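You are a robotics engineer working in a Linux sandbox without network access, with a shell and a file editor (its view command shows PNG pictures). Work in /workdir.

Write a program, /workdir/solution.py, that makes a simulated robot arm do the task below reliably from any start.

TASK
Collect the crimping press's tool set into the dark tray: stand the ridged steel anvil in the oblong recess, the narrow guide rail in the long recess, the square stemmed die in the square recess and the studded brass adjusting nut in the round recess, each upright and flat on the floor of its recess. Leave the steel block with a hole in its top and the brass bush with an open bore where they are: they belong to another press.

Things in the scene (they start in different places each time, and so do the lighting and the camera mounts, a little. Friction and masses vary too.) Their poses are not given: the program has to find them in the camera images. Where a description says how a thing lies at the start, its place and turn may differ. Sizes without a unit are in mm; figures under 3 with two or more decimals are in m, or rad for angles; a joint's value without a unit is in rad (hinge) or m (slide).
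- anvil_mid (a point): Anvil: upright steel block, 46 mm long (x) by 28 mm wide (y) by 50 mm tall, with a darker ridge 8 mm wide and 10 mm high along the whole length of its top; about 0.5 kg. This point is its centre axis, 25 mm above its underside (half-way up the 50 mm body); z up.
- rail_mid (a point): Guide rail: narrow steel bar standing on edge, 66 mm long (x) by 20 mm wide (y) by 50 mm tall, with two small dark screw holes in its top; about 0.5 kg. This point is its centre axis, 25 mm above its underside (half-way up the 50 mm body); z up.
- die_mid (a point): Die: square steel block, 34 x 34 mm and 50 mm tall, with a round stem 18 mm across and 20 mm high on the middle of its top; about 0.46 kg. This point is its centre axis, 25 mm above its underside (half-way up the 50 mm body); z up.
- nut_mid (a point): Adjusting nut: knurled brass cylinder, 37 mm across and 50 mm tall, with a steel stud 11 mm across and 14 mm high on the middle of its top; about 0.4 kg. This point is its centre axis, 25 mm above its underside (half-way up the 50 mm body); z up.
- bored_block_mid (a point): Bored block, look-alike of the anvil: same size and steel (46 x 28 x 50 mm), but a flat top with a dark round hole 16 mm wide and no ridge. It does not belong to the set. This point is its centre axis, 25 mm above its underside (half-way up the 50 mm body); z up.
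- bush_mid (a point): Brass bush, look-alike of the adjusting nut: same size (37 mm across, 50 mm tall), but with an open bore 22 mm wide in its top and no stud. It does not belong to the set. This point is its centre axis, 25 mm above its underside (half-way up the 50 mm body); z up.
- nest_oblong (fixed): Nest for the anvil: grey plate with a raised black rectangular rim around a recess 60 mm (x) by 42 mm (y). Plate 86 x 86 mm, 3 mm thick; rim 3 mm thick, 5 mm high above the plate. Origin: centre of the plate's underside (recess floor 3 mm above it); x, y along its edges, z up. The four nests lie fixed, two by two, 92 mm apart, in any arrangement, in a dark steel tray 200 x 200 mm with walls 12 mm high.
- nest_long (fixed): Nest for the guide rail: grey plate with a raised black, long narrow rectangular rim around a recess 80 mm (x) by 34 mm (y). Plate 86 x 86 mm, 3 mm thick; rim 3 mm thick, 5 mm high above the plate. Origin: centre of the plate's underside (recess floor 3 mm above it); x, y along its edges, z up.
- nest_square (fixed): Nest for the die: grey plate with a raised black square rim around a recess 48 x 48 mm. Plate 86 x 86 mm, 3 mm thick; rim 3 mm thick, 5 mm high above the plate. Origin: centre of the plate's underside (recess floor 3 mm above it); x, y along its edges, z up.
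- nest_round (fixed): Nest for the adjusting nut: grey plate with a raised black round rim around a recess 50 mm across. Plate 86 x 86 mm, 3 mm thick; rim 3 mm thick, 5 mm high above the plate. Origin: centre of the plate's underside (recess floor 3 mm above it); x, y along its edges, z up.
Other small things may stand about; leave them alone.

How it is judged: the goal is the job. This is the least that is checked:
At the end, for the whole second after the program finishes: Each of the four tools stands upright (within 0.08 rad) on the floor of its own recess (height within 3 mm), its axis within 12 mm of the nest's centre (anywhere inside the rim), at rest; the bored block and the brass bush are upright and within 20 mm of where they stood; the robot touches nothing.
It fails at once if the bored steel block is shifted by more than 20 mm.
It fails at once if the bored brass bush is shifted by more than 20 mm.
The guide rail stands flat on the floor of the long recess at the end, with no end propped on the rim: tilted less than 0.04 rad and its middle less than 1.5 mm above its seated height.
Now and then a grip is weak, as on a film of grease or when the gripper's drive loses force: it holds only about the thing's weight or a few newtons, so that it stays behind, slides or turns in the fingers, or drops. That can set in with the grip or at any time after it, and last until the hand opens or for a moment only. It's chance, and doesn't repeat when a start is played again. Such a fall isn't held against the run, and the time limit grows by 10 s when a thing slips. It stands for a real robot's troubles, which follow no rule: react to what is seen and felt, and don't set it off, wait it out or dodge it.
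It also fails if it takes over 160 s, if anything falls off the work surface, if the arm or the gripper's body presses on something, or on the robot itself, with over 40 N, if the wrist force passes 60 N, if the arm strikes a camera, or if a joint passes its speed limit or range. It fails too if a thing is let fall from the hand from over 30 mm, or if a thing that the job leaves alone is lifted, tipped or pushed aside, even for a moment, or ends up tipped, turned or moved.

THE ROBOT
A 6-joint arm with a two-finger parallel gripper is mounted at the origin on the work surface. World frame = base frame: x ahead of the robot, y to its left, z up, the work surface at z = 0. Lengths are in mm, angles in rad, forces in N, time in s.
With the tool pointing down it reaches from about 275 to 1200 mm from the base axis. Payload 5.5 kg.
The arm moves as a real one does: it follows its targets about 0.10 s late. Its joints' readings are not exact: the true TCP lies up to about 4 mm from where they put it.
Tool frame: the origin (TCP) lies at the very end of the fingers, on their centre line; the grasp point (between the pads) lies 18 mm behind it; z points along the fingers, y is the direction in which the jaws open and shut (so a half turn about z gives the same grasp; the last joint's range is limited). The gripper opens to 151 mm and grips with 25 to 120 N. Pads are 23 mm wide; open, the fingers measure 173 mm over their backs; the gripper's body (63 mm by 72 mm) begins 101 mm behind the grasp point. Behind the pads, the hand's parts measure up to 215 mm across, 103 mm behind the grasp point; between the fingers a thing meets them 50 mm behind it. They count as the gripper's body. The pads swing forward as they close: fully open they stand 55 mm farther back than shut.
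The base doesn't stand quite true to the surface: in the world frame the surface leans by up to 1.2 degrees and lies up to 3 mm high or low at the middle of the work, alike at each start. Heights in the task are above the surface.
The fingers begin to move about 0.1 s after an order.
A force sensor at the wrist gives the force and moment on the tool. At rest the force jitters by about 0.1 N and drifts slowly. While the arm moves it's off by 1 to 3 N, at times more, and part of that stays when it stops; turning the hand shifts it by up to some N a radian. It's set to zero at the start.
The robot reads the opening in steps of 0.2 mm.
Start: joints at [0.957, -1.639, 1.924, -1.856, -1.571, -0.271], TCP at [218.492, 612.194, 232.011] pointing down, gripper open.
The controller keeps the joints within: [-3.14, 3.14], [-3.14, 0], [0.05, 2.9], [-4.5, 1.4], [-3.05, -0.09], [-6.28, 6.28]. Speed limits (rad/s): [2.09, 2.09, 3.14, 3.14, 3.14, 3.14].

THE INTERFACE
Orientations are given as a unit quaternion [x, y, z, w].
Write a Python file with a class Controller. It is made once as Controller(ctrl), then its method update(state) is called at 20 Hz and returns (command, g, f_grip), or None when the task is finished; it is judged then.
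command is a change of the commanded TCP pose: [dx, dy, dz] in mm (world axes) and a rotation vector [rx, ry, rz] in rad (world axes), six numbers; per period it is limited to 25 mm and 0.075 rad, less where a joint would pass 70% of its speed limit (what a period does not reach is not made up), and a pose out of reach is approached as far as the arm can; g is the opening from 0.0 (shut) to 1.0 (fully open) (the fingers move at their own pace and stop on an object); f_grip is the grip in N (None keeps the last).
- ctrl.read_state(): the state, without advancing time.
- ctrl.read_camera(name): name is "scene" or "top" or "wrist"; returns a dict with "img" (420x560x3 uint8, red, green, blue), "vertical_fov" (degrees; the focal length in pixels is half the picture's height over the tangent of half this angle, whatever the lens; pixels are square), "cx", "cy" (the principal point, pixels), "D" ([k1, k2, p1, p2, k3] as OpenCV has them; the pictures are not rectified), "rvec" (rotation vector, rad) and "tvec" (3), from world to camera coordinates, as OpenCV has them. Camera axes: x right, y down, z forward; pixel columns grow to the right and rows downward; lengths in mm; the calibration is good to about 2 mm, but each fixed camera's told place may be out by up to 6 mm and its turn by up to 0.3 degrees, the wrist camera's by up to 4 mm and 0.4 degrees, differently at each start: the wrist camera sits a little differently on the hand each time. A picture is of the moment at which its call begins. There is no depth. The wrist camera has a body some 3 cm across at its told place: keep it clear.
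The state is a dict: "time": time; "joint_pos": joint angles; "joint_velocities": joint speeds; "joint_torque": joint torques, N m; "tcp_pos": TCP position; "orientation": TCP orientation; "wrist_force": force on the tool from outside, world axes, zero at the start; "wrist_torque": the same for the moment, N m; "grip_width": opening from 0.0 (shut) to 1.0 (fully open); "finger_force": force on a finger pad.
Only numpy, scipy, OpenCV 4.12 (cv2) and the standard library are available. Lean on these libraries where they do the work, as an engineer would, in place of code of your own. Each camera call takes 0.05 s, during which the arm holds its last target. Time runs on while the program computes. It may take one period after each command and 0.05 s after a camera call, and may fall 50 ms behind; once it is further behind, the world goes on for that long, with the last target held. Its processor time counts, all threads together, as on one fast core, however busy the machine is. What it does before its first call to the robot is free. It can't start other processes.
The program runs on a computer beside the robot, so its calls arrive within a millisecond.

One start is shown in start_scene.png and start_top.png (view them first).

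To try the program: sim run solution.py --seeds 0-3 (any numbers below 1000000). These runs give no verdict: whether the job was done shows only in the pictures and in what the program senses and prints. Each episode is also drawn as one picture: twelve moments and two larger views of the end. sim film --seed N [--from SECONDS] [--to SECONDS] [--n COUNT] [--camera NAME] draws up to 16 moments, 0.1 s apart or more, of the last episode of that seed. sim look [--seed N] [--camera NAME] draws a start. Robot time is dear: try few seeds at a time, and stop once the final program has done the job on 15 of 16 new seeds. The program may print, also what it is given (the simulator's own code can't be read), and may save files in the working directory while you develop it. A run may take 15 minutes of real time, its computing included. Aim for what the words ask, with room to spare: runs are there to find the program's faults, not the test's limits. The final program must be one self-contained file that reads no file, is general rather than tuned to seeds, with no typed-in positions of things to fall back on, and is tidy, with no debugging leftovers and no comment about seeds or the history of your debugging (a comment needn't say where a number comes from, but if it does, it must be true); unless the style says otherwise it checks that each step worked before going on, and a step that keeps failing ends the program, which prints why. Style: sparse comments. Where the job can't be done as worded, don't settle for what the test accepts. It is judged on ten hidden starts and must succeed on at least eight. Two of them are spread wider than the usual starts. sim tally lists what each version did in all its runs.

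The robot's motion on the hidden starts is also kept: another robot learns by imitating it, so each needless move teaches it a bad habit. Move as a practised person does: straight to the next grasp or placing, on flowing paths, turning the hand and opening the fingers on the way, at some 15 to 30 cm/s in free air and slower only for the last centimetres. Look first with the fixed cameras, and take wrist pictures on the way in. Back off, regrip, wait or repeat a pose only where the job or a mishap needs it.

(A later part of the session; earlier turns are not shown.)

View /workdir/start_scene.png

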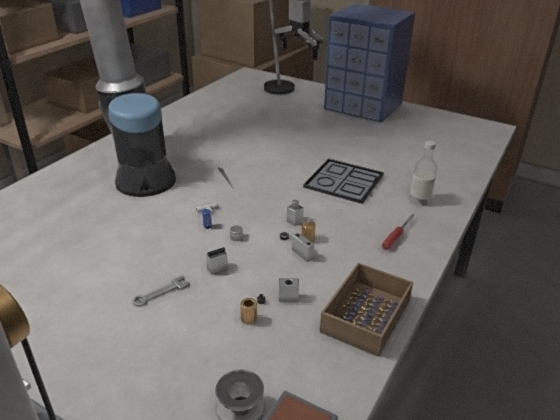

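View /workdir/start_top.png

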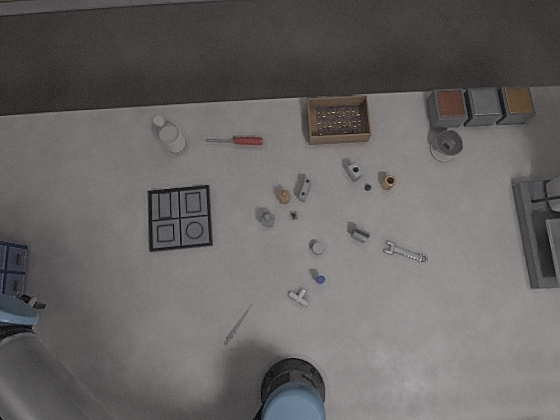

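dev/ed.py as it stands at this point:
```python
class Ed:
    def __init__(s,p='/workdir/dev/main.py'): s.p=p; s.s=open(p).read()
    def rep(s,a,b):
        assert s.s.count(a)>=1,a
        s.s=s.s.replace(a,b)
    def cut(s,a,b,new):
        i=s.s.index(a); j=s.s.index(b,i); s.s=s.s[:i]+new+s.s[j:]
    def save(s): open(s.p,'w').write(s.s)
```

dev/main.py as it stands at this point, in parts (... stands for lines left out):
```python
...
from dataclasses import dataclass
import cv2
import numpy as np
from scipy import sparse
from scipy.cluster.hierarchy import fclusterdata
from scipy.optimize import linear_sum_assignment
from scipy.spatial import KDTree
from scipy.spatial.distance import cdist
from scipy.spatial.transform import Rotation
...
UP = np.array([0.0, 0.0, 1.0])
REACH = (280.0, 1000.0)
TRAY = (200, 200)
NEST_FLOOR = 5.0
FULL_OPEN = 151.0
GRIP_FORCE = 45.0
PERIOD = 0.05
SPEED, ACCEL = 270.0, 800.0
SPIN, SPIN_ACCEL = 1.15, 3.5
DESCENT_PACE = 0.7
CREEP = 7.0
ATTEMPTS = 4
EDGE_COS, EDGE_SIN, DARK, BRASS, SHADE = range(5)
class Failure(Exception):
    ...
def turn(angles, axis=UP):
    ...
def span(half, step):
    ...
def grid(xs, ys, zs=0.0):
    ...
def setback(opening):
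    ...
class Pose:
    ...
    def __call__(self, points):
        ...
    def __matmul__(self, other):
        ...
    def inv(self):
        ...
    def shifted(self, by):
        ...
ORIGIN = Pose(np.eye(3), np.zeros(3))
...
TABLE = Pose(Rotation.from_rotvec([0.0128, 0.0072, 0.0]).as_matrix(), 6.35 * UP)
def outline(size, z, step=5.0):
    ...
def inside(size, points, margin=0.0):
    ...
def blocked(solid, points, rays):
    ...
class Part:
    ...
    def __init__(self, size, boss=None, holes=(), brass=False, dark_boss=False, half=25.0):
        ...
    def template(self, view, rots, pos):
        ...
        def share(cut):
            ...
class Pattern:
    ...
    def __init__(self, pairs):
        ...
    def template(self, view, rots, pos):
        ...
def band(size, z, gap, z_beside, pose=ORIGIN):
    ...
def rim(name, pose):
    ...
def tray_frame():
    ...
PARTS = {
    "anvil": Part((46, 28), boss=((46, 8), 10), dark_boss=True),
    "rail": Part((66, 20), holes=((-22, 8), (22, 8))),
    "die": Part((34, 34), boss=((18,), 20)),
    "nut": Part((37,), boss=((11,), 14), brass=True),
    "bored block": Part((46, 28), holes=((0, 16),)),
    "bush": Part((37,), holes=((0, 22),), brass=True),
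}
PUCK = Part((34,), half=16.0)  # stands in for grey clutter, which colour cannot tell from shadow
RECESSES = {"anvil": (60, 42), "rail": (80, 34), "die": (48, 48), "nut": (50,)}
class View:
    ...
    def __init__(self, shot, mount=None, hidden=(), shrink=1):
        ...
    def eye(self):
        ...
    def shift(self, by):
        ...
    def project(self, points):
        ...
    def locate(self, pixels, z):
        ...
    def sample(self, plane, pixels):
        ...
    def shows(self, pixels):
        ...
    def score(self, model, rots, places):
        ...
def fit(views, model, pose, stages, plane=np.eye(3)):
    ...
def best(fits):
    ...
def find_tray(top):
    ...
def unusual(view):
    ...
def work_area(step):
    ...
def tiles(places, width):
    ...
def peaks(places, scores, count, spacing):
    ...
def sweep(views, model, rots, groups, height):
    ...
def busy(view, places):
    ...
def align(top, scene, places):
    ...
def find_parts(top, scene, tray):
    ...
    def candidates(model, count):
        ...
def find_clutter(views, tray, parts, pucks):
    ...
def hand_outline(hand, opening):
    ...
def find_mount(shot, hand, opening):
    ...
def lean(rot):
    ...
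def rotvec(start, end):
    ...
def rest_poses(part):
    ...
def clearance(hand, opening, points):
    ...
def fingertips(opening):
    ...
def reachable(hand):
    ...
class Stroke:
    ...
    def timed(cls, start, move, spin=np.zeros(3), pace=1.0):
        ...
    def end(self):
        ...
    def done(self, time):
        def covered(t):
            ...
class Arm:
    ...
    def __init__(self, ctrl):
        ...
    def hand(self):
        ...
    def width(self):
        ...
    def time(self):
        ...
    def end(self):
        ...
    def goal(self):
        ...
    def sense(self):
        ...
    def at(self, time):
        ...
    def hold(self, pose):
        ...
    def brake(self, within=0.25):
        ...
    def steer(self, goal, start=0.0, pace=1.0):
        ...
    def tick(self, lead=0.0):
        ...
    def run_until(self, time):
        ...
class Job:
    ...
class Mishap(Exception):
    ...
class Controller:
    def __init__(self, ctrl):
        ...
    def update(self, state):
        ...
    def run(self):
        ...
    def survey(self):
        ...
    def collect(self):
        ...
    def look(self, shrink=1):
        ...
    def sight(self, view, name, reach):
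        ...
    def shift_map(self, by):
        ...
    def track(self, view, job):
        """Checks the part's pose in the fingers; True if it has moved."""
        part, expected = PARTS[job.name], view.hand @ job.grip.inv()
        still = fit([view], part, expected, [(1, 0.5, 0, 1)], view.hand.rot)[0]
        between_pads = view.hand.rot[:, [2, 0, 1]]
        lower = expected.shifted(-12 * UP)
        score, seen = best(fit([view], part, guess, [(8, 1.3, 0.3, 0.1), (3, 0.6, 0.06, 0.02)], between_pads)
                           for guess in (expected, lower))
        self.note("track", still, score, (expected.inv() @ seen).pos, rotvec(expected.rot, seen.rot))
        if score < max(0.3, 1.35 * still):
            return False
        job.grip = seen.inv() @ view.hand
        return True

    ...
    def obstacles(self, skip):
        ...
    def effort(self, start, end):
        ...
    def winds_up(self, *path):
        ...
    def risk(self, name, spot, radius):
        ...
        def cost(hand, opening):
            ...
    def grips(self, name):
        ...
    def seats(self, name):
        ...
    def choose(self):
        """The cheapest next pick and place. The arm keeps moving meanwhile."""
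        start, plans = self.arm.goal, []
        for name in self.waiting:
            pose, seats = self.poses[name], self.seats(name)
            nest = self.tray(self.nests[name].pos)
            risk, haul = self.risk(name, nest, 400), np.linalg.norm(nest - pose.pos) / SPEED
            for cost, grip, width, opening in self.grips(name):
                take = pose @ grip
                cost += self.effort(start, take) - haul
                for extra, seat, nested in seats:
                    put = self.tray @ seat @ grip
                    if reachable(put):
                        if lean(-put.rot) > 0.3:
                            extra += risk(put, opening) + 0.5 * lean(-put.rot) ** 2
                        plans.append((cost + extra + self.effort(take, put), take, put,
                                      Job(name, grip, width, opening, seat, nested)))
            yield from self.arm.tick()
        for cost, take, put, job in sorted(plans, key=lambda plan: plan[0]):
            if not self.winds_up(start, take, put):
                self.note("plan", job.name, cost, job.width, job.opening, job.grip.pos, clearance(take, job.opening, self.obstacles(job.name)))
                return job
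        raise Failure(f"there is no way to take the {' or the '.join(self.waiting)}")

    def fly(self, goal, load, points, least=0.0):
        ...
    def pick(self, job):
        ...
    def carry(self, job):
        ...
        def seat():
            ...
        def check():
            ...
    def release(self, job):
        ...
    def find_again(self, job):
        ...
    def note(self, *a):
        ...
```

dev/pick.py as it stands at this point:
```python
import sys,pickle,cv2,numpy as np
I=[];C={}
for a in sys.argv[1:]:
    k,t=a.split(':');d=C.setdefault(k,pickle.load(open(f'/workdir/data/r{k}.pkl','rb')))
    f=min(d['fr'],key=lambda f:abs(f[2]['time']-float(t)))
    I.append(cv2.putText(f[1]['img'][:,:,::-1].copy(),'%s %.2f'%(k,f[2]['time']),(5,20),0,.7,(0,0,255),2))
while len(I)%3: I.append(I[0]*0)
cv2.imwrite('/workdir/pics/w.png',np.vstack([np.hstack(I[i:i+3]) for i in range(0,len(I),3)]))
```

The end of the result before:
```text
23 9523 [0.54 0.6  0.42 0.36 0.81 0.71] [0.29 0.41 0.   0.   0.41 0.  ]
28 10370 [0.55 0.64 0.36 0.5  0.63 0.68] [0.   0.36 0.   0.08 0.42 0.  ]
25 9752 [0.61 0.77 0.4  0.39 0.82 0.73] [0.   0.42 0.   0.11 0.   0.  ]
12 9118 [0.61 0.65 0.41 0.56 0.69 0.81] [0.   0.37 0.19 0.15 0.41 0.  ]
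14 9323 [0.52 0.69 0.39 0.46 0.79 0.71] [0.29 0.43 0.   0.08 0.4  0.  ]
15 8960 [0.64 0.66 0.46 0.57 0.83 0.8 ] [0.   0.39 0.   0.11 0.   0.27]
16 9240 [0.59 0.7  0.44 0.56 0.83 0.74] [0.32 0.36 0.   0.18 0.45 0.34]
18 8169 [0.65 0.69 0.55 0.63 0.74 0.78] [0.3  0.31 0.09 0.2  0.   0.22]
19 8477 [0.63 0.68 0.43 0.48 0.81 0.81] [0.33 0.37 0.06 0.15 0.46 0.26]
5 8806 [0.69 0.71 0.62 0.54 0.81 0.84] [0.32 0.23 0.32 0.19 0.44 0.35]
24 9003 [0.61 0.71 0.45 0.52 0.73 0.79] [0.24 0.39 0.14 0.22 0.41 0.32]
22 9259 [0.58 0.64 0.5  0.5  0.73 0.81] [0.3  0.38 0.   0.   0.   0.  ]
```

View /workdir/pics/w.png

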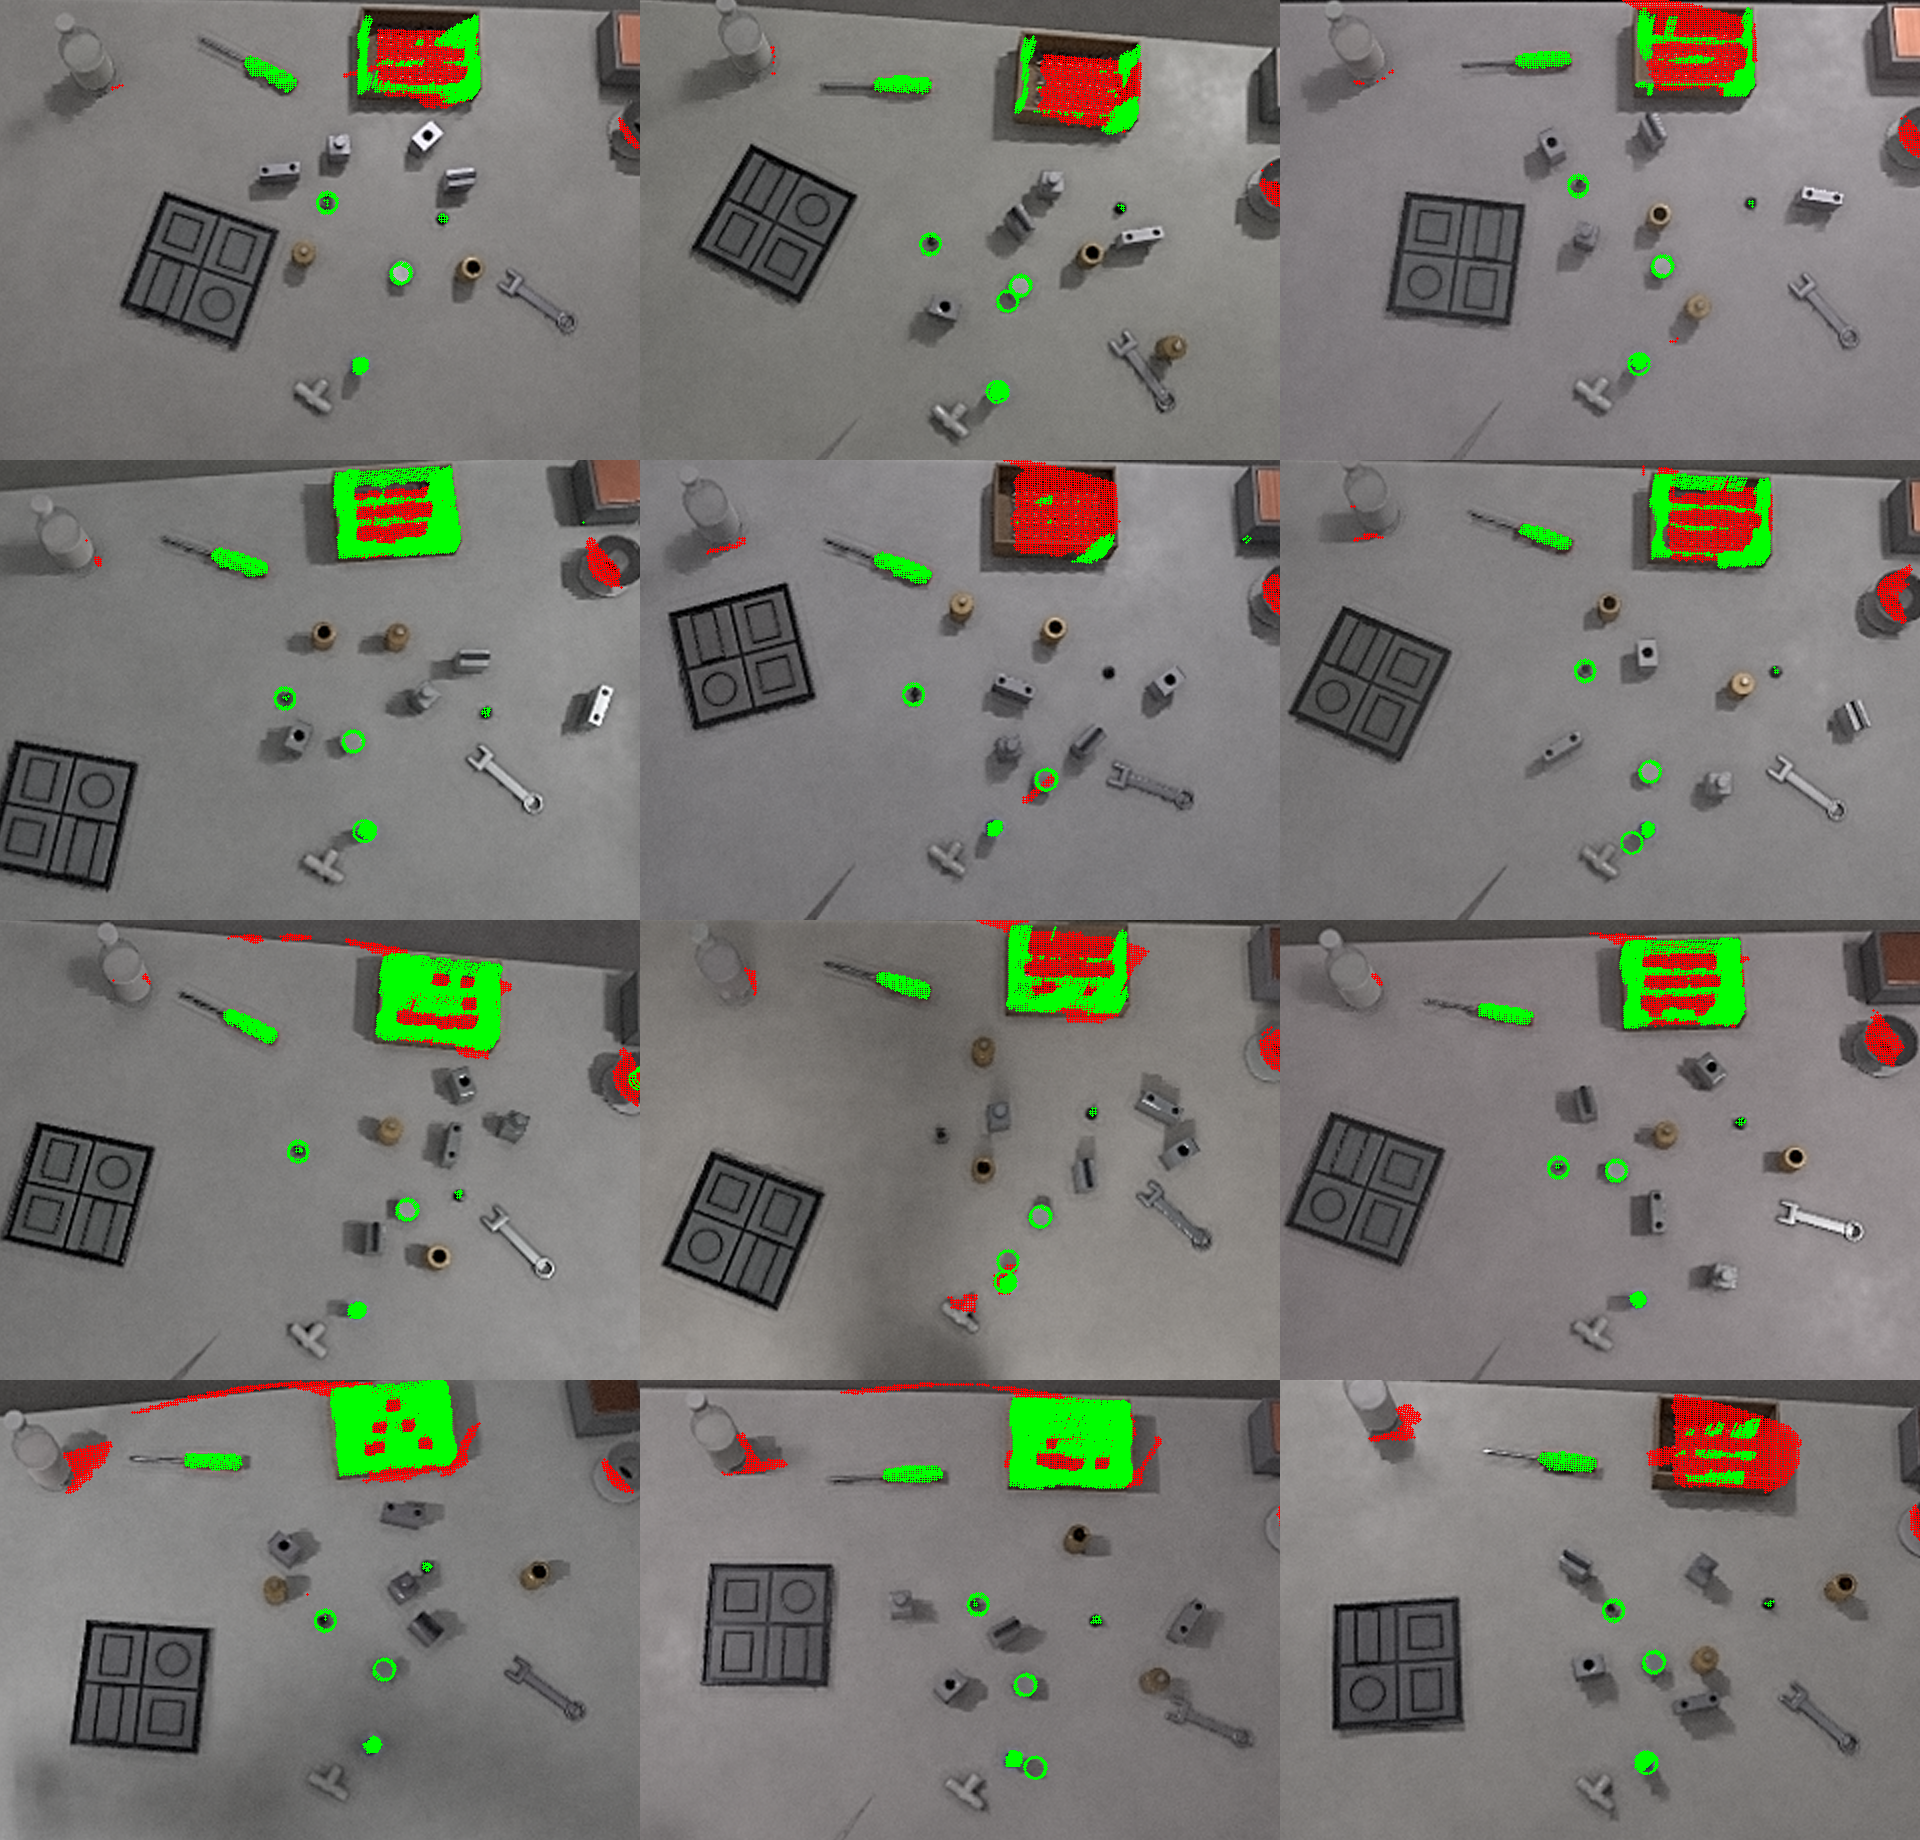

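```bash
cd /workdir; PYTHONPATH=dev python3 - <<'E'
from ed import Ed
e=Ed()
e.cut("    def carve(","    return np.vstack([carve",'''    def carve(above, aside, ceiling):
        above, aside = above & free_top, cv2.dilate(aside, np.ones((3, 3))) & free_scene
        column, points = work_area(4.0), []
        for z in np.arange(14, ceiling, 8.0):
            # Whatever shows from above is taken to be at least two layers high.
            for view, mask in [(top, above)] if z < 25 else [(top, above), (scene, aside)]:
                column = column[view.sample(mask, view.project(column + z * UP)) > 0]
            points.append(column + z * UP)
        return np.vstack(points)

    solid = carve(vivid(top), vivid(scene) | (scene.shade < -0.45), 90)
''')
e.rep("np.vstack([carve(vivid, 90)] +","np.vstack([solid] +"); e.rep("carve(unusual, 280)","carve(unusual(top), unusual(scene), 280)")
e.rep("(np.abs(view.warmth) > 0.22))","(np.abs(view.warmth) > np.where(view.shade < -0.3, 0.15, 0.22)))")
e.save()
E
cat > dev/build.py <<'E'
import re
s=open('/workdir/dev/main.py').read()
s=s[:s.index('    def note(')].rstrip()+'\n'
s=''.join(l for l in s.splitlines(True) if 'self.note(' not in l and 'DEBUG' not in l)
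open('/workdir/solution.py','w').write(s)
E
python3 dev/build.py; sed -n '/^def lean/,$p' solution.py | head -c 29000
cd dev; OPENBLAS_NUM_THREADS=1 python3 -c "
from main import *
import pickle
I=[]
for k in (23,28,25,14,18,22):
  d=pickle.load(open(f'/workdir/data/r{k}.pkl','rb'))
  top,sc=View(d['fr'][0][1]),View(d['fr'][1][1]);tray,n=find_tray(top);p,_,pk=find_parts(top,sc,tray);a,b=find_clutter(top,sc,tray,p,pk)
  im=cv2.resize(d['fr'][0][1]['img'][:,:,::-1],None,fx=2,fy=2,interpolation=2)
  for q in top.project(a[a[:,2]>10]): cv2.circle(im,np.int32(q*2+1).tolist(),1,(0,255,0),-1)
  I.append(im[180:640,280:920])
cv2.imwrite('/workdir/pics/w.png',np.vstack([np.hstack(I[i:i+3]) for i in range(0,6,3)]))"
```

View /workdir/pics/w.png

```text
def lean(rot):
    """Angle between a frame's z axis and straight up."""
    return np.arccos(np.clip(rot[2, 2], -1, 1))


def rotvec(start, end):
    return cv2.Rodrigues(end @ start.T)[0].ravel()


def rest_poses(part):
    """The ways a part can lie on the surface, at the origin."""
    rots = [np.eye(3), turn(np.pi / 2, [1, 0, 0])]
    if part.period == np.pi:
        rots.append(turn(np.pi / 2, [0, 1, 0]))
    if len(part.solids) == 1:
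        rots.append(turn(np.pi, [1, 0, 0]))
    return [Pose(rot, -(part.hull @ rot[2]).min() * UP) for rot in rots]


def settle(views, part, pose):
    """Refines the whole pose of a dropped part, which may be propped on something."""
    for angle, step in ((0.12, 2.0), (0.09, 1.5), (0.05, 1.0), (0.025, 0.6)):
        tries = grid(*[[-angle, 0, angle]] * 3)
        rots = Rotation.from_rotvec(tries).as_matrix() @ pose.rot
        places = pose.pos + step * grid(span(3, 1), span(3, 1), [-4, -2, 0, 2, 4])
        lowest = (rots[:, 2] @ part.hull.T).min(1)[:, None] + places[:, 2]
        scores = sum(view.score(part, rots, places) for view in views) / len(views)
        scores = scores - 0.02 * np.abs(lowest - np.clip(lowest, -1, 13))
        i, j = np.unravel_index(scores.argmax(), scores.shape)
        pose = Pose(rots[i], places[j])
    return float(scores[i, j]), pose


def find_dropped(views, part, around, others, tray):
    """The best match for a part that may stand or lie any way up."""
    places = around * [1, 1, 0] + grid(span(130, 3), span(130, 3))
    places = places[cdist(places[:, :2], np.array(others)[:, :2]).min(1) > 22]
    for view in views:
        share = cv2.blur(np.float32(unusual(view)), (15, 15))
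        places = places[view.sample(1 - share, view.project(places + 20 * UP)) < 0.75]
    if not len(places):
        return best([])
    places[:, 2] = (NEST_FLOOR + 2) * inside(TRAY, tray.inv()(places))
    groups, fits = tiles(places, 90), []
    places = np.vstack(groups)
    for rest in rest_poses(part):
        rots = turn(np.arange(0, 6.28 if lean(rest.rot) else part.period - 0.01, np.pi / 12)) @ rest.rot
        coarse = sweep(views, part, rots, groups, rest.pos[2])
        for k in peaks(places, coarse.max(0), 3, 8):
            i = coarse[:, k].argmax()
            for way in {i, (i + 12) % 24 if len(rots) == 24 else i}:
                score, pose = settle(views, part, Pose(rots[way], places[k] + rest.pos))
                taken = cdist([pose.pos], others).min() < 20
                fits.append((score - 0.01 * lean(pose.rot) - taken, pose))
    score, pose = best(fits)
    if part.round and lean(pose.rot) > 0.6:
        pose.rot = Rotation.align_vectors([pose.rot[:, 2], UP], [UP, [1, 0, 0]], [np.inf, 1])[0].as_matrix()
    axis = np.abs(pose.rot[2]).argmax()
    flatten = Rotation.align_vectors(UP, pose.rot[:, axis] * np.sign(pose.rot[2, axis]))[0]
    if flatten.magnitude() < 0.1 and not inside(TRAY, tray.inv()(pose(part.hull))).any():
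        pose.rot = flatten.as_matrix() @ pose.rot
        pose = fit(views, part, pose.shifted(-pose(part.hull)[:, 2].min() * UP), [(4, 0.5, 0.03, 0.015)])[1]
    return score, pose


def clearance(hand, opening, points):
    """Least distance from the points to the fingers, the gripper's body and the camera."""
    local = hand.inv()(points)
    x, y, behind = np.abs(local[:, 0]), np.abs(local[:, 1]) - opening / 2, -local[:, 2] - setback(opening)
    least = np.linalg.norm(local - [85, -10, -223], axis=1).min(initial=99) - 30
    for half, inner, outer, front, back in ((12, -6, 11, -2, 38), (14, 0, 22, 38, 58),
                                            (22, 0, 32, 58, 130), (36, -opening, 20, 110, 290)):
        gaps = [np.maximum(x - half, 0), y - np.clip(y, inner, outer), behind - np.clip(behind, front, back)]
        least = min(least, np.sqrt(sum(gap * gap for gap in gaps).min(initial=1e4)))
    return least


def fingertips(opening):
    return grid([-12, 12], [-opening / 2 - 11, opening / 2 + 11])


def reachable(hand):
    wrist = hand(-400 * UP)
    return lean(-hand.rot) < 1.0 and REACH[0] < np.hypot(*wrist[:2]) < 1120


@dataclass
class Stroke:
    """A move with smooth ramps. Strokes that overlap in time add up to a flowing path."""
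    start: float
    length: float
    ramp: float
    move: np.ndarray
    spin: np.ndarray

    @classmethod
    def timed(cls, start, move, spin=np.zeros(3), pace=1.0):
        distance, angle = np.linalg.norm(move), np.linalg.norm(spin)
        push = max(distance / ACCEL, angle / SPIN_ACCEL, 0.01) / pace
        cruise = max(distance / SPEED / pace, angle / SPIN / pace, np.sqrt(push))
        return cls(start, cruise + push / cruise, push / cruise, move, spin)

    @property
    def end(self):
        return self.start + self.length

    def done(self, time):
        def covered(t):
            u = np.clip(t, 0, self.ramp)
            return (u - self.ramp / np.pi * np.sin(np.pi * u / self.ramp)) / 2 + np.maximum(t - self.ramp, 0)

        cruise = self.length - self.ramp
        return (covered(time - self.start) - covered(time - self.start - cruise)) / cruise


class Arm:
    """Turns strokes into commands. Methods that take time are generators of commands."""

    def __init__(self, ctrl):
        self.ctrl, self.state = ctrl, ctrl.read_state()
        self.base = self.sent = self.hand
        self.strokes, self.opening, self.force = [], FULL_OPEN, LIGHT_GRIP

    @property
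    def hand(self):
        rot = Rotation.from_quat(self.state["orientation"]).as_matrix()
        return TABLE.inv() @ Pose(rot, np.asarray(self.state["tcp_pos"]))

    @property
    def width(self):
        return self.state["grip_width"] * FULL_OPEN

    @property
    def weak(self):
        return self.state["finger_force"] < LIGHT_GRIP / 2

    @property
    def time(self):
        return self.state["time"]

    @property
    def end(self):
        return max([self.time] + [stroke.end for stroke in self.strokes])

    @property
    def goal(self):
        return self.at(self.end)

    def sense(self):
        self.state = self.ctrl.read_state()

    def at(self, time):
        rot, pos = self.base.rot, self.base.pos
        for stroke in self.strokes:
            done = stroke.done(time)
            rot, pos = cv2.Rodrigues(stroke.spin * done)[0] @ rot, pos + stroke.move * done
        return Pose(rot, pos)

    def hold(self, pose):
        self.base, self.strokes = pose, []

    def brake(self, within=0.25):
        self.sense()
        ahead, behind = self.at(self.time), self.at(self.time - PERIOD)
        gain = within / PERIOD
        move, spin = (ahead.pos - behind.pos) * gain, rotvec(behind.rot, ahead.rot) * gain
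        self.hold(Pose(turn(-0.5, spin) @ self.sent.rot, self.sent.pos - move / 2))
        self.strokes.append(Stroke(self.time - within, 2 * within, within, move, spin))

    def steer(self, goal, start=0.0, pace=1.0):
        self.sense()
        last = self.goal
        if self.end == self.time:
            self.hold(last)
        stroke = Stroke.timed(max(start, self.time), goal.pos - last.pos, rotvec(last.rot, goal.rot), pace)
        self.strokes.append(stroke)
        return stroke

    def tick(self, lead=0.0):
        self.sense()
        aim, (x, y, _) = self.at(self.time + PERIOD + lead), self.sent.pos
        move, spin = aim.pos - self.sent.pos, rotvec(self.sent.rot, aim.rot)
        swing = (x * move[1] - y * move[0]) / (x * x + y * y)
        # The controller drops whatever exceeds its limits, so steps are kept within them.
        excess = max(1, np.linalg.norm(move) / 22, np.linalg.norm(spin) / 0.072,
                     abs(swing) / 0.05, abs(spin[2] - swing) / 0.09)
        move, spin = move / excess, spin / excess
        self.sent = Pose(turn(1.0, spin) @ self.sent.rot, self.sent.pos + move)
        yield np.r_[TABLE.rot @ move, TABLE.rot @ spin], self.opening / FULL_OPEN, self.force

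    def run_until(self, time):
        while self.time < time - 0.01:
            yield from self.tick()


@dataclass
class Job:
    """One pick and place: `grip` is the hand in the part's frame, `seat` where the part goes."""
    name: str
    grip: Pose
    width: float
    opening: float
    seat: Pose
    nested: bool
    first_grip: Pose = None
    match: float = 0.0
    slipped: bool = False


class Mishap(Exception):
    pass


class Controller:
    def __init__(self, ctrl):
        self.ctrl, self.arm = ctrl, Arm(ctrl)
        self.steps = self.run()
        self.aligned = False
        self.floor_error = 0.0
        self.tray_variance = 16.0
        self.disturbed = {}
        self.in_doubt = False

    def update(self, state):
        self.arm.state = state
        return next(self.steps, None)

    def run(self):
        try:
            self.survey()
            yield from self.collect()
            print("All four tools are seated.")
        except Failure as failure:
            print(f"Stopped: {failure}.")
            self.arm.brake()
        yield from self.arm.run_until(self.arm.end + 0.1)

    def survey(self):
        shots = [self.ctrl.read_camera(name) for name in ("top", "scene", "wrist")]
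        self.mount = find_mount(shots[2], self.arm.hand)
        top, scene = View(shots[0]), View(shots[1])
        tray, self.nests = find_tray(top)
        rims = [pair for name, nest in self.nests.items() for pair in rim(name, nest)]
        self.tray = fit([top], Pattern(tray_frame() + rims), tray, [(3, 1, 0.02, 0.005)])[1]
        self.tray_pattern = tray_detail(self.nests)
        told = scene.eye
        self.poses, self.runners_up, pucks = find_parts(top, scene, self.tray)
        self.scene_shift = scene.eye - told
        self.clutter, vague = find_clutter(top, scene, self.tray, self.poses, pucks)
        self.shadows, self.tall = vague[vague[:, 2] < 50], vague[vague[:, 2] > 100][::3]

    def collect(self):
        tries = dict.fromkeys(RECESSES, 0)
        self.waiting = list(RECESSES)
        while self.waiting:
            job = yield from self.choose()
            tries[job.name] += 1
            if tries[job.name] > ATTEMPTS:
                raise Failure(f"the {job.name} is not seated after {ATTEMPTS} attempts")
            origin = self.poses[job.name]
            try:
                yield from self.approach(job)
                yield from self.grasp(job)
                yield from self.carry(job)
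                yield from self.release(job)
            except Mishap as mishap:
                print(f"{self.arm.time:.1f} s: the {job.name} {mishap}.")
                yield from self.find_again(job, origin)
            if self.in_doubt and not self.waiting:
                self.in_doubt = False
                self.recheck(RECESSES, (yield from self.inspect(self.tray.pos)))

    # Seeing

    def look(self, holding=False):
        yield from self.arm.tick(lead=PERIOD / 2)
        hand, width = self.arm.hand, min(self.arm.width, FULL_OPEN)
        early, late = (self.arm.at(self.arm.time - lag) for lag in (0.15, 0.05))
        smear = 0.15 * (np.hypot(*(late.pos - early.pos)[:2]) + 80 * np.linalg.norm(rotvec(early.rot, late.rot)))
        view = View(self.ctrl.read_camera("wrist"), self.mount, hand_outline(hand, width, holding), 1.2)
        view.hand, view.smear = hand, smear
        yield from self.arm.tick()
        return view

    def sight_tray(self, view, reach=8):
        view = copy.copy(view)
        view.hide([pose(PARTS[name].hull) for name, pose in self.poses.items()])
        shown = view.shows(view.project(self.tray(self.tray_pattern.dark))).mean()
        if shown < 0.25 or lean(-view.hand.rot) > 0.35:
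            return
        score, tray = fit([view], self.tray_pattern, self.tray, [(reach, 1, 0, 1), (1.5, 0.5, 0.008, 0.004)])
        if score > 0.16:
            # Pictures taken on the move are blurred, and count for less.
            gain = self.tray_variance / (self.tray_variance + 0.5 + view.smear ** 2)
            self.tray = Pose(turn(gain, rotvec(self.tray.rot, tray.rot)) @ self.tray.rot,
                             self.tray.pos + gain * (tray.pos - self.tray.pos))
            self.tray_variance = (1 - gain) * self.tray_variance + 0.7

    def sight(self, view, name, reach):
        """Refines a part's pose in a wrist picture."""
        part, pose = PARTS[name], self.poses[name]
        swing = 0 if part.round and lean(pose.rot) < 0.1 else 1
        return fit([view], part, pose, [(reach, 1.3, 0.24 * swing, 0.08), (2.5, 0.5, 0.06 * swing, 0.015)])

    def shift_map(self, by):
        """Removes the top camera's offset, which the first wrist sighting reveals."""
        self.poses = {name: pose.shifted(by) for name, pose in self.poses.items()}
        self.tray, self.clutter, self.shadows = self.tray.shifted(by), self.clutter + by, self.shadows + by
        self.scene_shift, self.aligned = self.scene_shift + by, True

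    def track(self, view, job, felt=False):
        """Checks the part's pose in the fingers; True if it has slid or turned."""
        part, hand = PARTS[job.name], view.hand
        first, last = hand @ job.first_grip.inv(), hand @ job.grip.inv()
        still = fit([view], part, last, [(0.5, 0.5, 0, 1)], hand.rot)[0]
        if still > 0.8 * job.match and not felt:
            return False
        pivot, slide, pitch = hand(-12 * UP), 22.0, 0.0
        places = pivot + grid(span(1.5, 0.5), span(1, 0.5)) @ hand.rot.T
        for slides, pitches in ((span(26, 3.2), span(0.48, 0.12)), (span(5, 1), span(0.1, 0.033))):
            tries = grid(slide + slides, pitch + pitches)
            turns = turn(tries[:, 1], hand.rot[:, 1])
            offsets = np.einsum("nij,nj->ni", turns, first.pos - pivot - tries[:, :1] * UP)
            scores = view.score(part, turns @ first.rot, places, offsets) - 0.2 * np.abs(tries[:, 1:2])
            i, j = np.unravel_index(scores.argmax(), scores.shape)
            slide, pitch = tries[i, :2]
        seen = Pose(turns[i] @ first.rot, places[j] + offsets[i])
        distinct = scores[i, j] > still + 0.12 and np.abs(seen(part.hull) - last(part.hull)).max() > 2
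        if scores[i, j] < 0.4 or not (felt or distinct):
            return False
        job.grip, job.match = seen.inv() @ hand, scores[i, j]
        return True

    # Planning

    def obstacles(self, skip):
        parts = [pose(PARTS[name].hull) for name, pose in self.poses.items() if name != skip]
        return np.vstack(parts + [self.clutter, self.tray(outline((197, 197), 12)[0])])

    def effort(self, start, end):
        """Rough seconds for a move, plus a share for turning the hand at all."""
        angle = np.linalg.norm(rotvec(start.rot, end.rot))
        return max(np.linalg.norm(end.pos - start.pos) / SPEED, angle / SPIN) + 0.3 * angle

    def winds_up(self, *path):
        """Whether the last joint would come near the end of its range."""
        joint = self.arm.state["joint_pos"][5]
        for start, end in zip(path, path[1:]):
            swing = np.arctan2(end.pos[1], end.pos[0]) - np.arctan2(start.pos[1], start.pos[0])
            joint += swing - rotvec(start.rot, end.rot)[2]
            if abs(joint) > 5.3:
                return True
        return False

    def risk(self, name, spot, radius):
        """Cost, in seconds' worth, of a hand pose near the spot for passing close to other things."""
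        solid, vague = (points[np.linalg.norm(points[:, :2] - spot[:2], axis=1) < radius]
                        for points in (self.obstacles(name), np.vstack([self.shadows, self.tall])))

        def cost(hand, opening):
            return (0.06 * max(0, 14 - clearance(hand, opening, solid)) ** 2
                    + 0.06 * max(0, 6 - clearance(hand, opening, vague)))
        return cost

    def grips(self, name):
        """(cost, grip, width, opening) for each way of taking the part as it stands or lies."""
        part, pose = PARTS[name], self.poses[name]
        fallen = lean(pose.rot) > 0.6
        risk = self.risk(name, pose.pos, 260 if fallen else 105)
        pitches = np.radians([35, 45, 55, 90, 135]) if fallen else [0.0]
        for heading in np.arange(0, 6.28, np.pi / 8 if part.round and not fallen else np.pi / 2):
            width = part.size[0] if abs(np.sin(heading)) > 0.5 else part.size[-1]
            for pitch in np.unique(np.outer(pitches, [-1, 1])):
                rot = turn(heading) @ turn(np.pi + pitch, [0, 1, 0])
                hand = Pose(pose.rot @ rot, pose.pos)
                if abs(hand.rot[2, 1]) > 0.5 or not reachable(hand):
                    continue
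                options = []
                for depth, spare, cost in ((8, 20, 0), (8, 13, 0.6), (1, 16, 1.0), (-6, 12, 2.5)):
                    tips = hand(depth * UP)
                    lowest = tips[2] - np.abs(hand.rot[2, :2]) @ [12, (width + spare) / 2 + 11]
                    floor = 13 if inside(TRAY, self.tray.inv()(tips[None]), 10)[0] else 5
                    goal = Pose(hand.rot, hand((depth + setback(width)) * UP) + max(0, floor - lowest) * UP)
                    cost += risk(goal, width + spare) + 2 * (width > part.size[-1]) + 0.5 * lean(-hand.rot) ** 2
                    options.append((cost, pose.inv() @ goal, width, width + spare))
                    if cost < 0.6:
                        break
                yield min(options, key=lambda option: option[0])

    def seats(self, name):
        """(cost, pose in the tray's frame, nested) for each place where the part may be put."""
        part, pose = PARTS[name], self.poses[name]
        yaws = turn(np.arange(0, 6.28, np.pi / 8 if part.round else part.period))
        seats = [(0, self.nests[name] @ Pose(rot, part.half * UP), True) for rot in yaws]
        if lean(pose.rot) > 0.6:
            # A part that cannot be righted in one go is first laid down pointing across the arm.
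            spots = pose.pos * [1, 1, 0] + grid(span(200, 20), span(200, 20))
            room = KDTree(self.obstacles(name)[:, :2]).query(spots[:, :2], distance_upper_bound=90)[0]
            worth = (np.minimum(room, 90) - 0.05 * np.linalg.norm(spots - self.tray.pos, axis=1)
                     - 200 * inside(TRAY, self.tray.inv()(spots)) - 200 * (np.abs(spots[:, 0] - 560) > 150))
            for rest in rest_poses(part)[1:3]:
                for rot in turn(np.arange(4) * np.pi / 2) @ rest.rot:
                    if abs(rot[1, 2]) > 0.9:
                        for flip in turn(np.arange(0, 6.28, max(part.period, np.pi / 2))):
                            seat = Pose(rot @ flip, rest.pos + spots[worth.argmax()])
                            seats.append((9, self.tray.inv() @ seat, False))
        return seats

    def choose(self):
        """The cheapest next pick and place. The arm keeps moving meanwhile."""
        start, plans = self.arm.goal, []
        for name in self.waiting:
            pose, seats = self.poses[name], self.seats(name)
            nest = self.tray(self.nests[name].pos)
            risk, haul = self.risk(name, nest, 400), np.linalg.norm(nest - pose.pos) / SPEED
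            for cost, grip, width, opening in self.grips(name):
                take = pose @ grip
                cost += self.effort(start, take) - haul - 10 * (name in self.disturbed)
                for extra, seat, nested in seats:
                    put = self.tray @ seat @ grip
                    if reachable(put):
                        if lean(-put.rot) > 0.3:
                            extra += risk(put, opening) + 0.5 * lean(-put.rot) ** 2
                        plans.append((cost + extra + self.effort(take, put), take, put,
                                      Job(name, grip, width, opening, seat, nested)))
            yield from self.arm.tick()
        for cost, take, put, job in sorted(plans, key=lambda plan: plan[0]):
            if not self.winds_up(start, take, put):
                return job
        raise Failure(f"there is no way to take the {' or the '.join(self.waiting)}")

    def fly(self, goal, load, points, least=0.0):
        """Starts an arc that takes `load` (points in the hand's frame) over `points` to above `goal`.

        Returns the time from which the way down is free.
        """
        arm = self.arm
        arm.sense()
        start = arm.goal
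        move, spin = (goal.pos - start.pos) * [1, 1, 0], rotvec(start.rot, goal.rot)
        across = Stroke.timed(0.0, move, spin, 0.65 if np.hypot(*spin[:2]) > 0.3 else 1.0)
        times = np.linspace(0, across.length, 50)
        done = across.done(times)
        track = start.pos + done[:, None] * move
        swept = load @ (turn(done, spin) @ start.rot).transpose(0, 2, 1)
        radius = np.hypot(swept[..., 0], swept[..., 1]).max() + 15
        low, high = track[:, :2].min(0) - radius, track[:, :2].max(0) + radius
        points = points[((points[:, :2] > low) & (points[:, :2] < high)).all(1)]
        beneath = ((cdist(track[:, :2], points[:, :2]) < radius) * points[:, 2]).max(1, initial=22)
        needed = beneath + 10 - swept[..., 2].min(1)
        travel = np.linalg.norm(move) + radius * np.linalg.norm(spin)
        needed[np.minimum(done, 1 - done) * travel < 2.5] = -np.inf

        height = max(needed.max() + 10, goal.pos[2] + least)
        climb = Stroke.timed(arm.time, (height - start.pos[2]) * UP)
        if height < start.pos[2]:
            across.move = move + climb.move
        else:
            arm.strokes.append(climb)
        for across.start in np.arange(arm.time, arm.end + PERIOD, PERIOD):
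            risen = sum(stroke.move[2] * stroke.done(across.start + times) for stroke in arm.strokes)
            if np.all(arm.base.pos[2] + risen >= needed):
                break
        arm.strokes.append(across)
        drop = Stroke.timed(0.0, (goal.pos[2] - height) * UP, pace=DESCENT_PACE)
        for drop.start in np.arange(max(0, across.length - 0.7 * drop.length), across.length + PERIOD, PERIOD):
            if np.all(height + drop.move[2] * drop.done(times) >= needed):
                break
        return across.start + drop.start

    # Acting

    def approach(self, job):
        """Flies to the part, correcting the aim from a wrist picture on the way down."""
        arm, name, part = self.arm, job.name, PARTS[job.name]
        goal = self.poses[name] @ job.grip
        top = self.poses[name](part.hull)[:, 2].max()
        above = top + (35 if self.aligned else 70) - goal.pos[2]
        descent = self.fly(goal, fingertips(job.opening), self.obstacles(None), above)
        across = arm.strokes[-1]
        gate = arm.steer(goal.shifted((top + 8 - goal.pos[2]) * UP), descent, DESCENT_PACE)
        yield from arm.run_until(min(across.start + across.ramp, descent - 0.3))
        arm.opening, arm.force = job.opening, LIGHT_GRIP
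        yield from arm.run_until(descent - 0.35)

        def shown(hand):
            return view.shows(view.project((view.hand @ hand.inv() @ self.poses[name])(part.hull))).mean()

        while True:
            arrived = arm.time > across.end
            view = yield from self.look()
            if arrived or shown(view.hand) > 0.7:
                score, seen = self.sight(view, name, 11 if self.aligned else 18)
                if score > (0.33 if arrived and name not in self.disturbed else 0.42):
                    break
                if arrived:
                    raise Mishap("is not where it was expected")
            while arm.time <= across.end and shown(arm.at(arm.time - PERIOD)) < 0.75:
                yield from arm.tick()
        if name in self.disturbed and np.linalg.norm(seen.pos - self.poses[name].pos) < 6:
            seen = fit([view] + self.disturbed[name], part, self.poses[name], [(3, 0.6, 0.04, 0.02)])[1]
        if not self.aligned:
            self.shift_map(seen.pos - self.poses[name].pos)
        self.poses[name], self.runners_up[name], goal = seen, [], seen @ job.grip
        trim = arm.steer(goal.shifted((arm.goal.pos[2] - goal.pos[2]) * UP))
        ready = trim.end - 0.2 if np.linalg.norm(trim.move) > (job.opening - job.width) / 4 else 0
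        arm.steer(goal, max(gate.end - gate.ramp - PERIOD, across.end - 0.3, ready), DESCENT_PACE)

    def close(self):
        arm = self.arm
        arm.opening, deadline, before = 0.0, arm.time + 1.5, np.inf
        yield from arm.run_until(arm.time + 0.15)
        while before - arm.width > 0.5 and arm.time < deadline:
            before = arm.width
            yield from arm.tick()

    def grasp(self, job):
        arm = self.arm
        free = arm.state["wrist_force"][2]
        while arm.time < arm.end - PERIOD:
            yield from arm.tick()
            if arm.state["wrist_force"][2] - free > 10:
                arm.hold(arm.hand.shifted(3 * UP))
                raise Mishap("could not be reached: the fingers met something")
        yield from self.close()
        if not -5 < arm.width - job.width < 3:
            raise Mishap("was not gripped squarely")
        if arm.weak:
            print(f"{arm.time:.1f} s: the grip on the {job.name} has no force; gripping again.")
            arm.opening = job.opening
            yield from arm.run_until(arm.time + 0.35)
            yield from self.close()

    def carry(self, job):
        """Takes the part to its seat, planning anew whenever it shifts in the fingers."""
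        arm, part, origin = self.arm, PARTS[job.name], self.poses[job.name]
        job.first_grip = job.grip
        for _ in range(ATTEMPTS):
            if (yield from self.set_down(job)):
                return
            print(f"{arm.time:.1f} s: the {job.name} is not sitting right in the fingers.")
            self.poses[job.name] = arm.hand @ job.grip.inv()
            arm.brake(0.2)
            arm.force, job.slipped, job.match = FIRM_GRIP, True, 0.6
            yield from self.close()
            if arm.width < 2:
                raise Mishap("slipped out")
            found = self.track((yield from self.look(holding=True)), job, felt=True)
            if arm.width < job.width - 9:
                job.width = arm.width + 6
                if not found:  # caught by the boss on its top
                    job.grip = Pose(job.grip.rot, (part.hull[:, 2].max() - 6) * UP)
            moved = (arm.hand @ job.grip.inv()).pos - origin.pos
            if np.hypot(*moved[:2]) < 40 and moved[2] < 4 and job.name not in self.disturbed:
                raise Mishap("stayed behind")
            if np.hypot(*moved[:2]) < 40 and (arm.weak or np.linalg.norm(job.grip.pos - job.first_grip.pos) > 24):
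                job.seat, job.nested = self.tray.inv() @ origin, False
        raise Failure(f"the {job.name} cannot be set down")

    def set_down(self, job):
        """Flies to the seat and lowers the part until the wrist feels it land; False if it shifts."""
        arm, name, part = self.arm, job.name, PARTS[job.name]
        margin = 7.0 if job.slipped or name in self.disturbed else 3.0

        def seat():
            return (self.tray @ job.seat @ job.grip).shifted(self.floor_error * UP)

        load = np.vstack([job.grip.inv()(part.hull), fingertips(job.width)])
        goal = seat().shifted(margin * UP)
        descent = self.fly(goal, load, self.obstacles(name))
        drop = arm.steer(goal, descent, DESCENT_PACE)
        depth = 40
        arm.strokes.append(Stroke(arm.end - 0.15, depth / CREEP + 0.1, 0.1, -depth * UP, np.zeros(3)))
        slow = arm.strokes[-1].start + 0.15

        pictures = [arm.time, *np.arange(slow - 0.5, arm.time + 0.2, -0.55)[::-1], np.inf]
        forces, width, firm = [], arm.width, not arm.weak
        while arm.time < arm.end:
            # The fingers give a little as soon as the part slides towards their tips.
            loose = arm.width < width - 0.3 or (firm and arm.weak)
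            if (loose and arm.time < slow - 0.1) or arm.width < width - 6:
                return False
            self.poses[name] = arm.hand @ job.grip.inv()
            forces.append(arm.state["wrist_force"][2])
            if arm.time > drop.start and forces[-1] - np.median(forces[-10:]) > (4 if arm.time > slow else 10):
                break
            if not pictures[0] <= arm.time < slow - 0.2:
                yield from arm.tick()
                continue
            view = yield from self.look(holding=True)
            self.poses[name] = view.hand @ job.grip.inv()
            pictures.pop(0)
            if not job.match:
                score, seen = fit([view], part, self.poses[name], [(5, 0.5, 0, 1)], view.hand.rot)
                job.match = max(score, 0.55)
                if score > 0.35:
                    job.grip = job.first_grip = seen.inv() @ view.hand
            elif self.track(view, job):
                return False
            elif len(pictures) <= 2:
                self.sight_tray(view)
                trim = (seat().pos - arm.goal.pos) * [1, 1, 0]
                if np.linalg.norm(trim) > 1:
                    arm.steer(arm.goal.shifted(trim), pace=0.6)

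        error = arm.hand.pos[2] - seat().pos[2]
        arm.hold(arm.sent.shifted((arm.hand.pos[2] + 0
```

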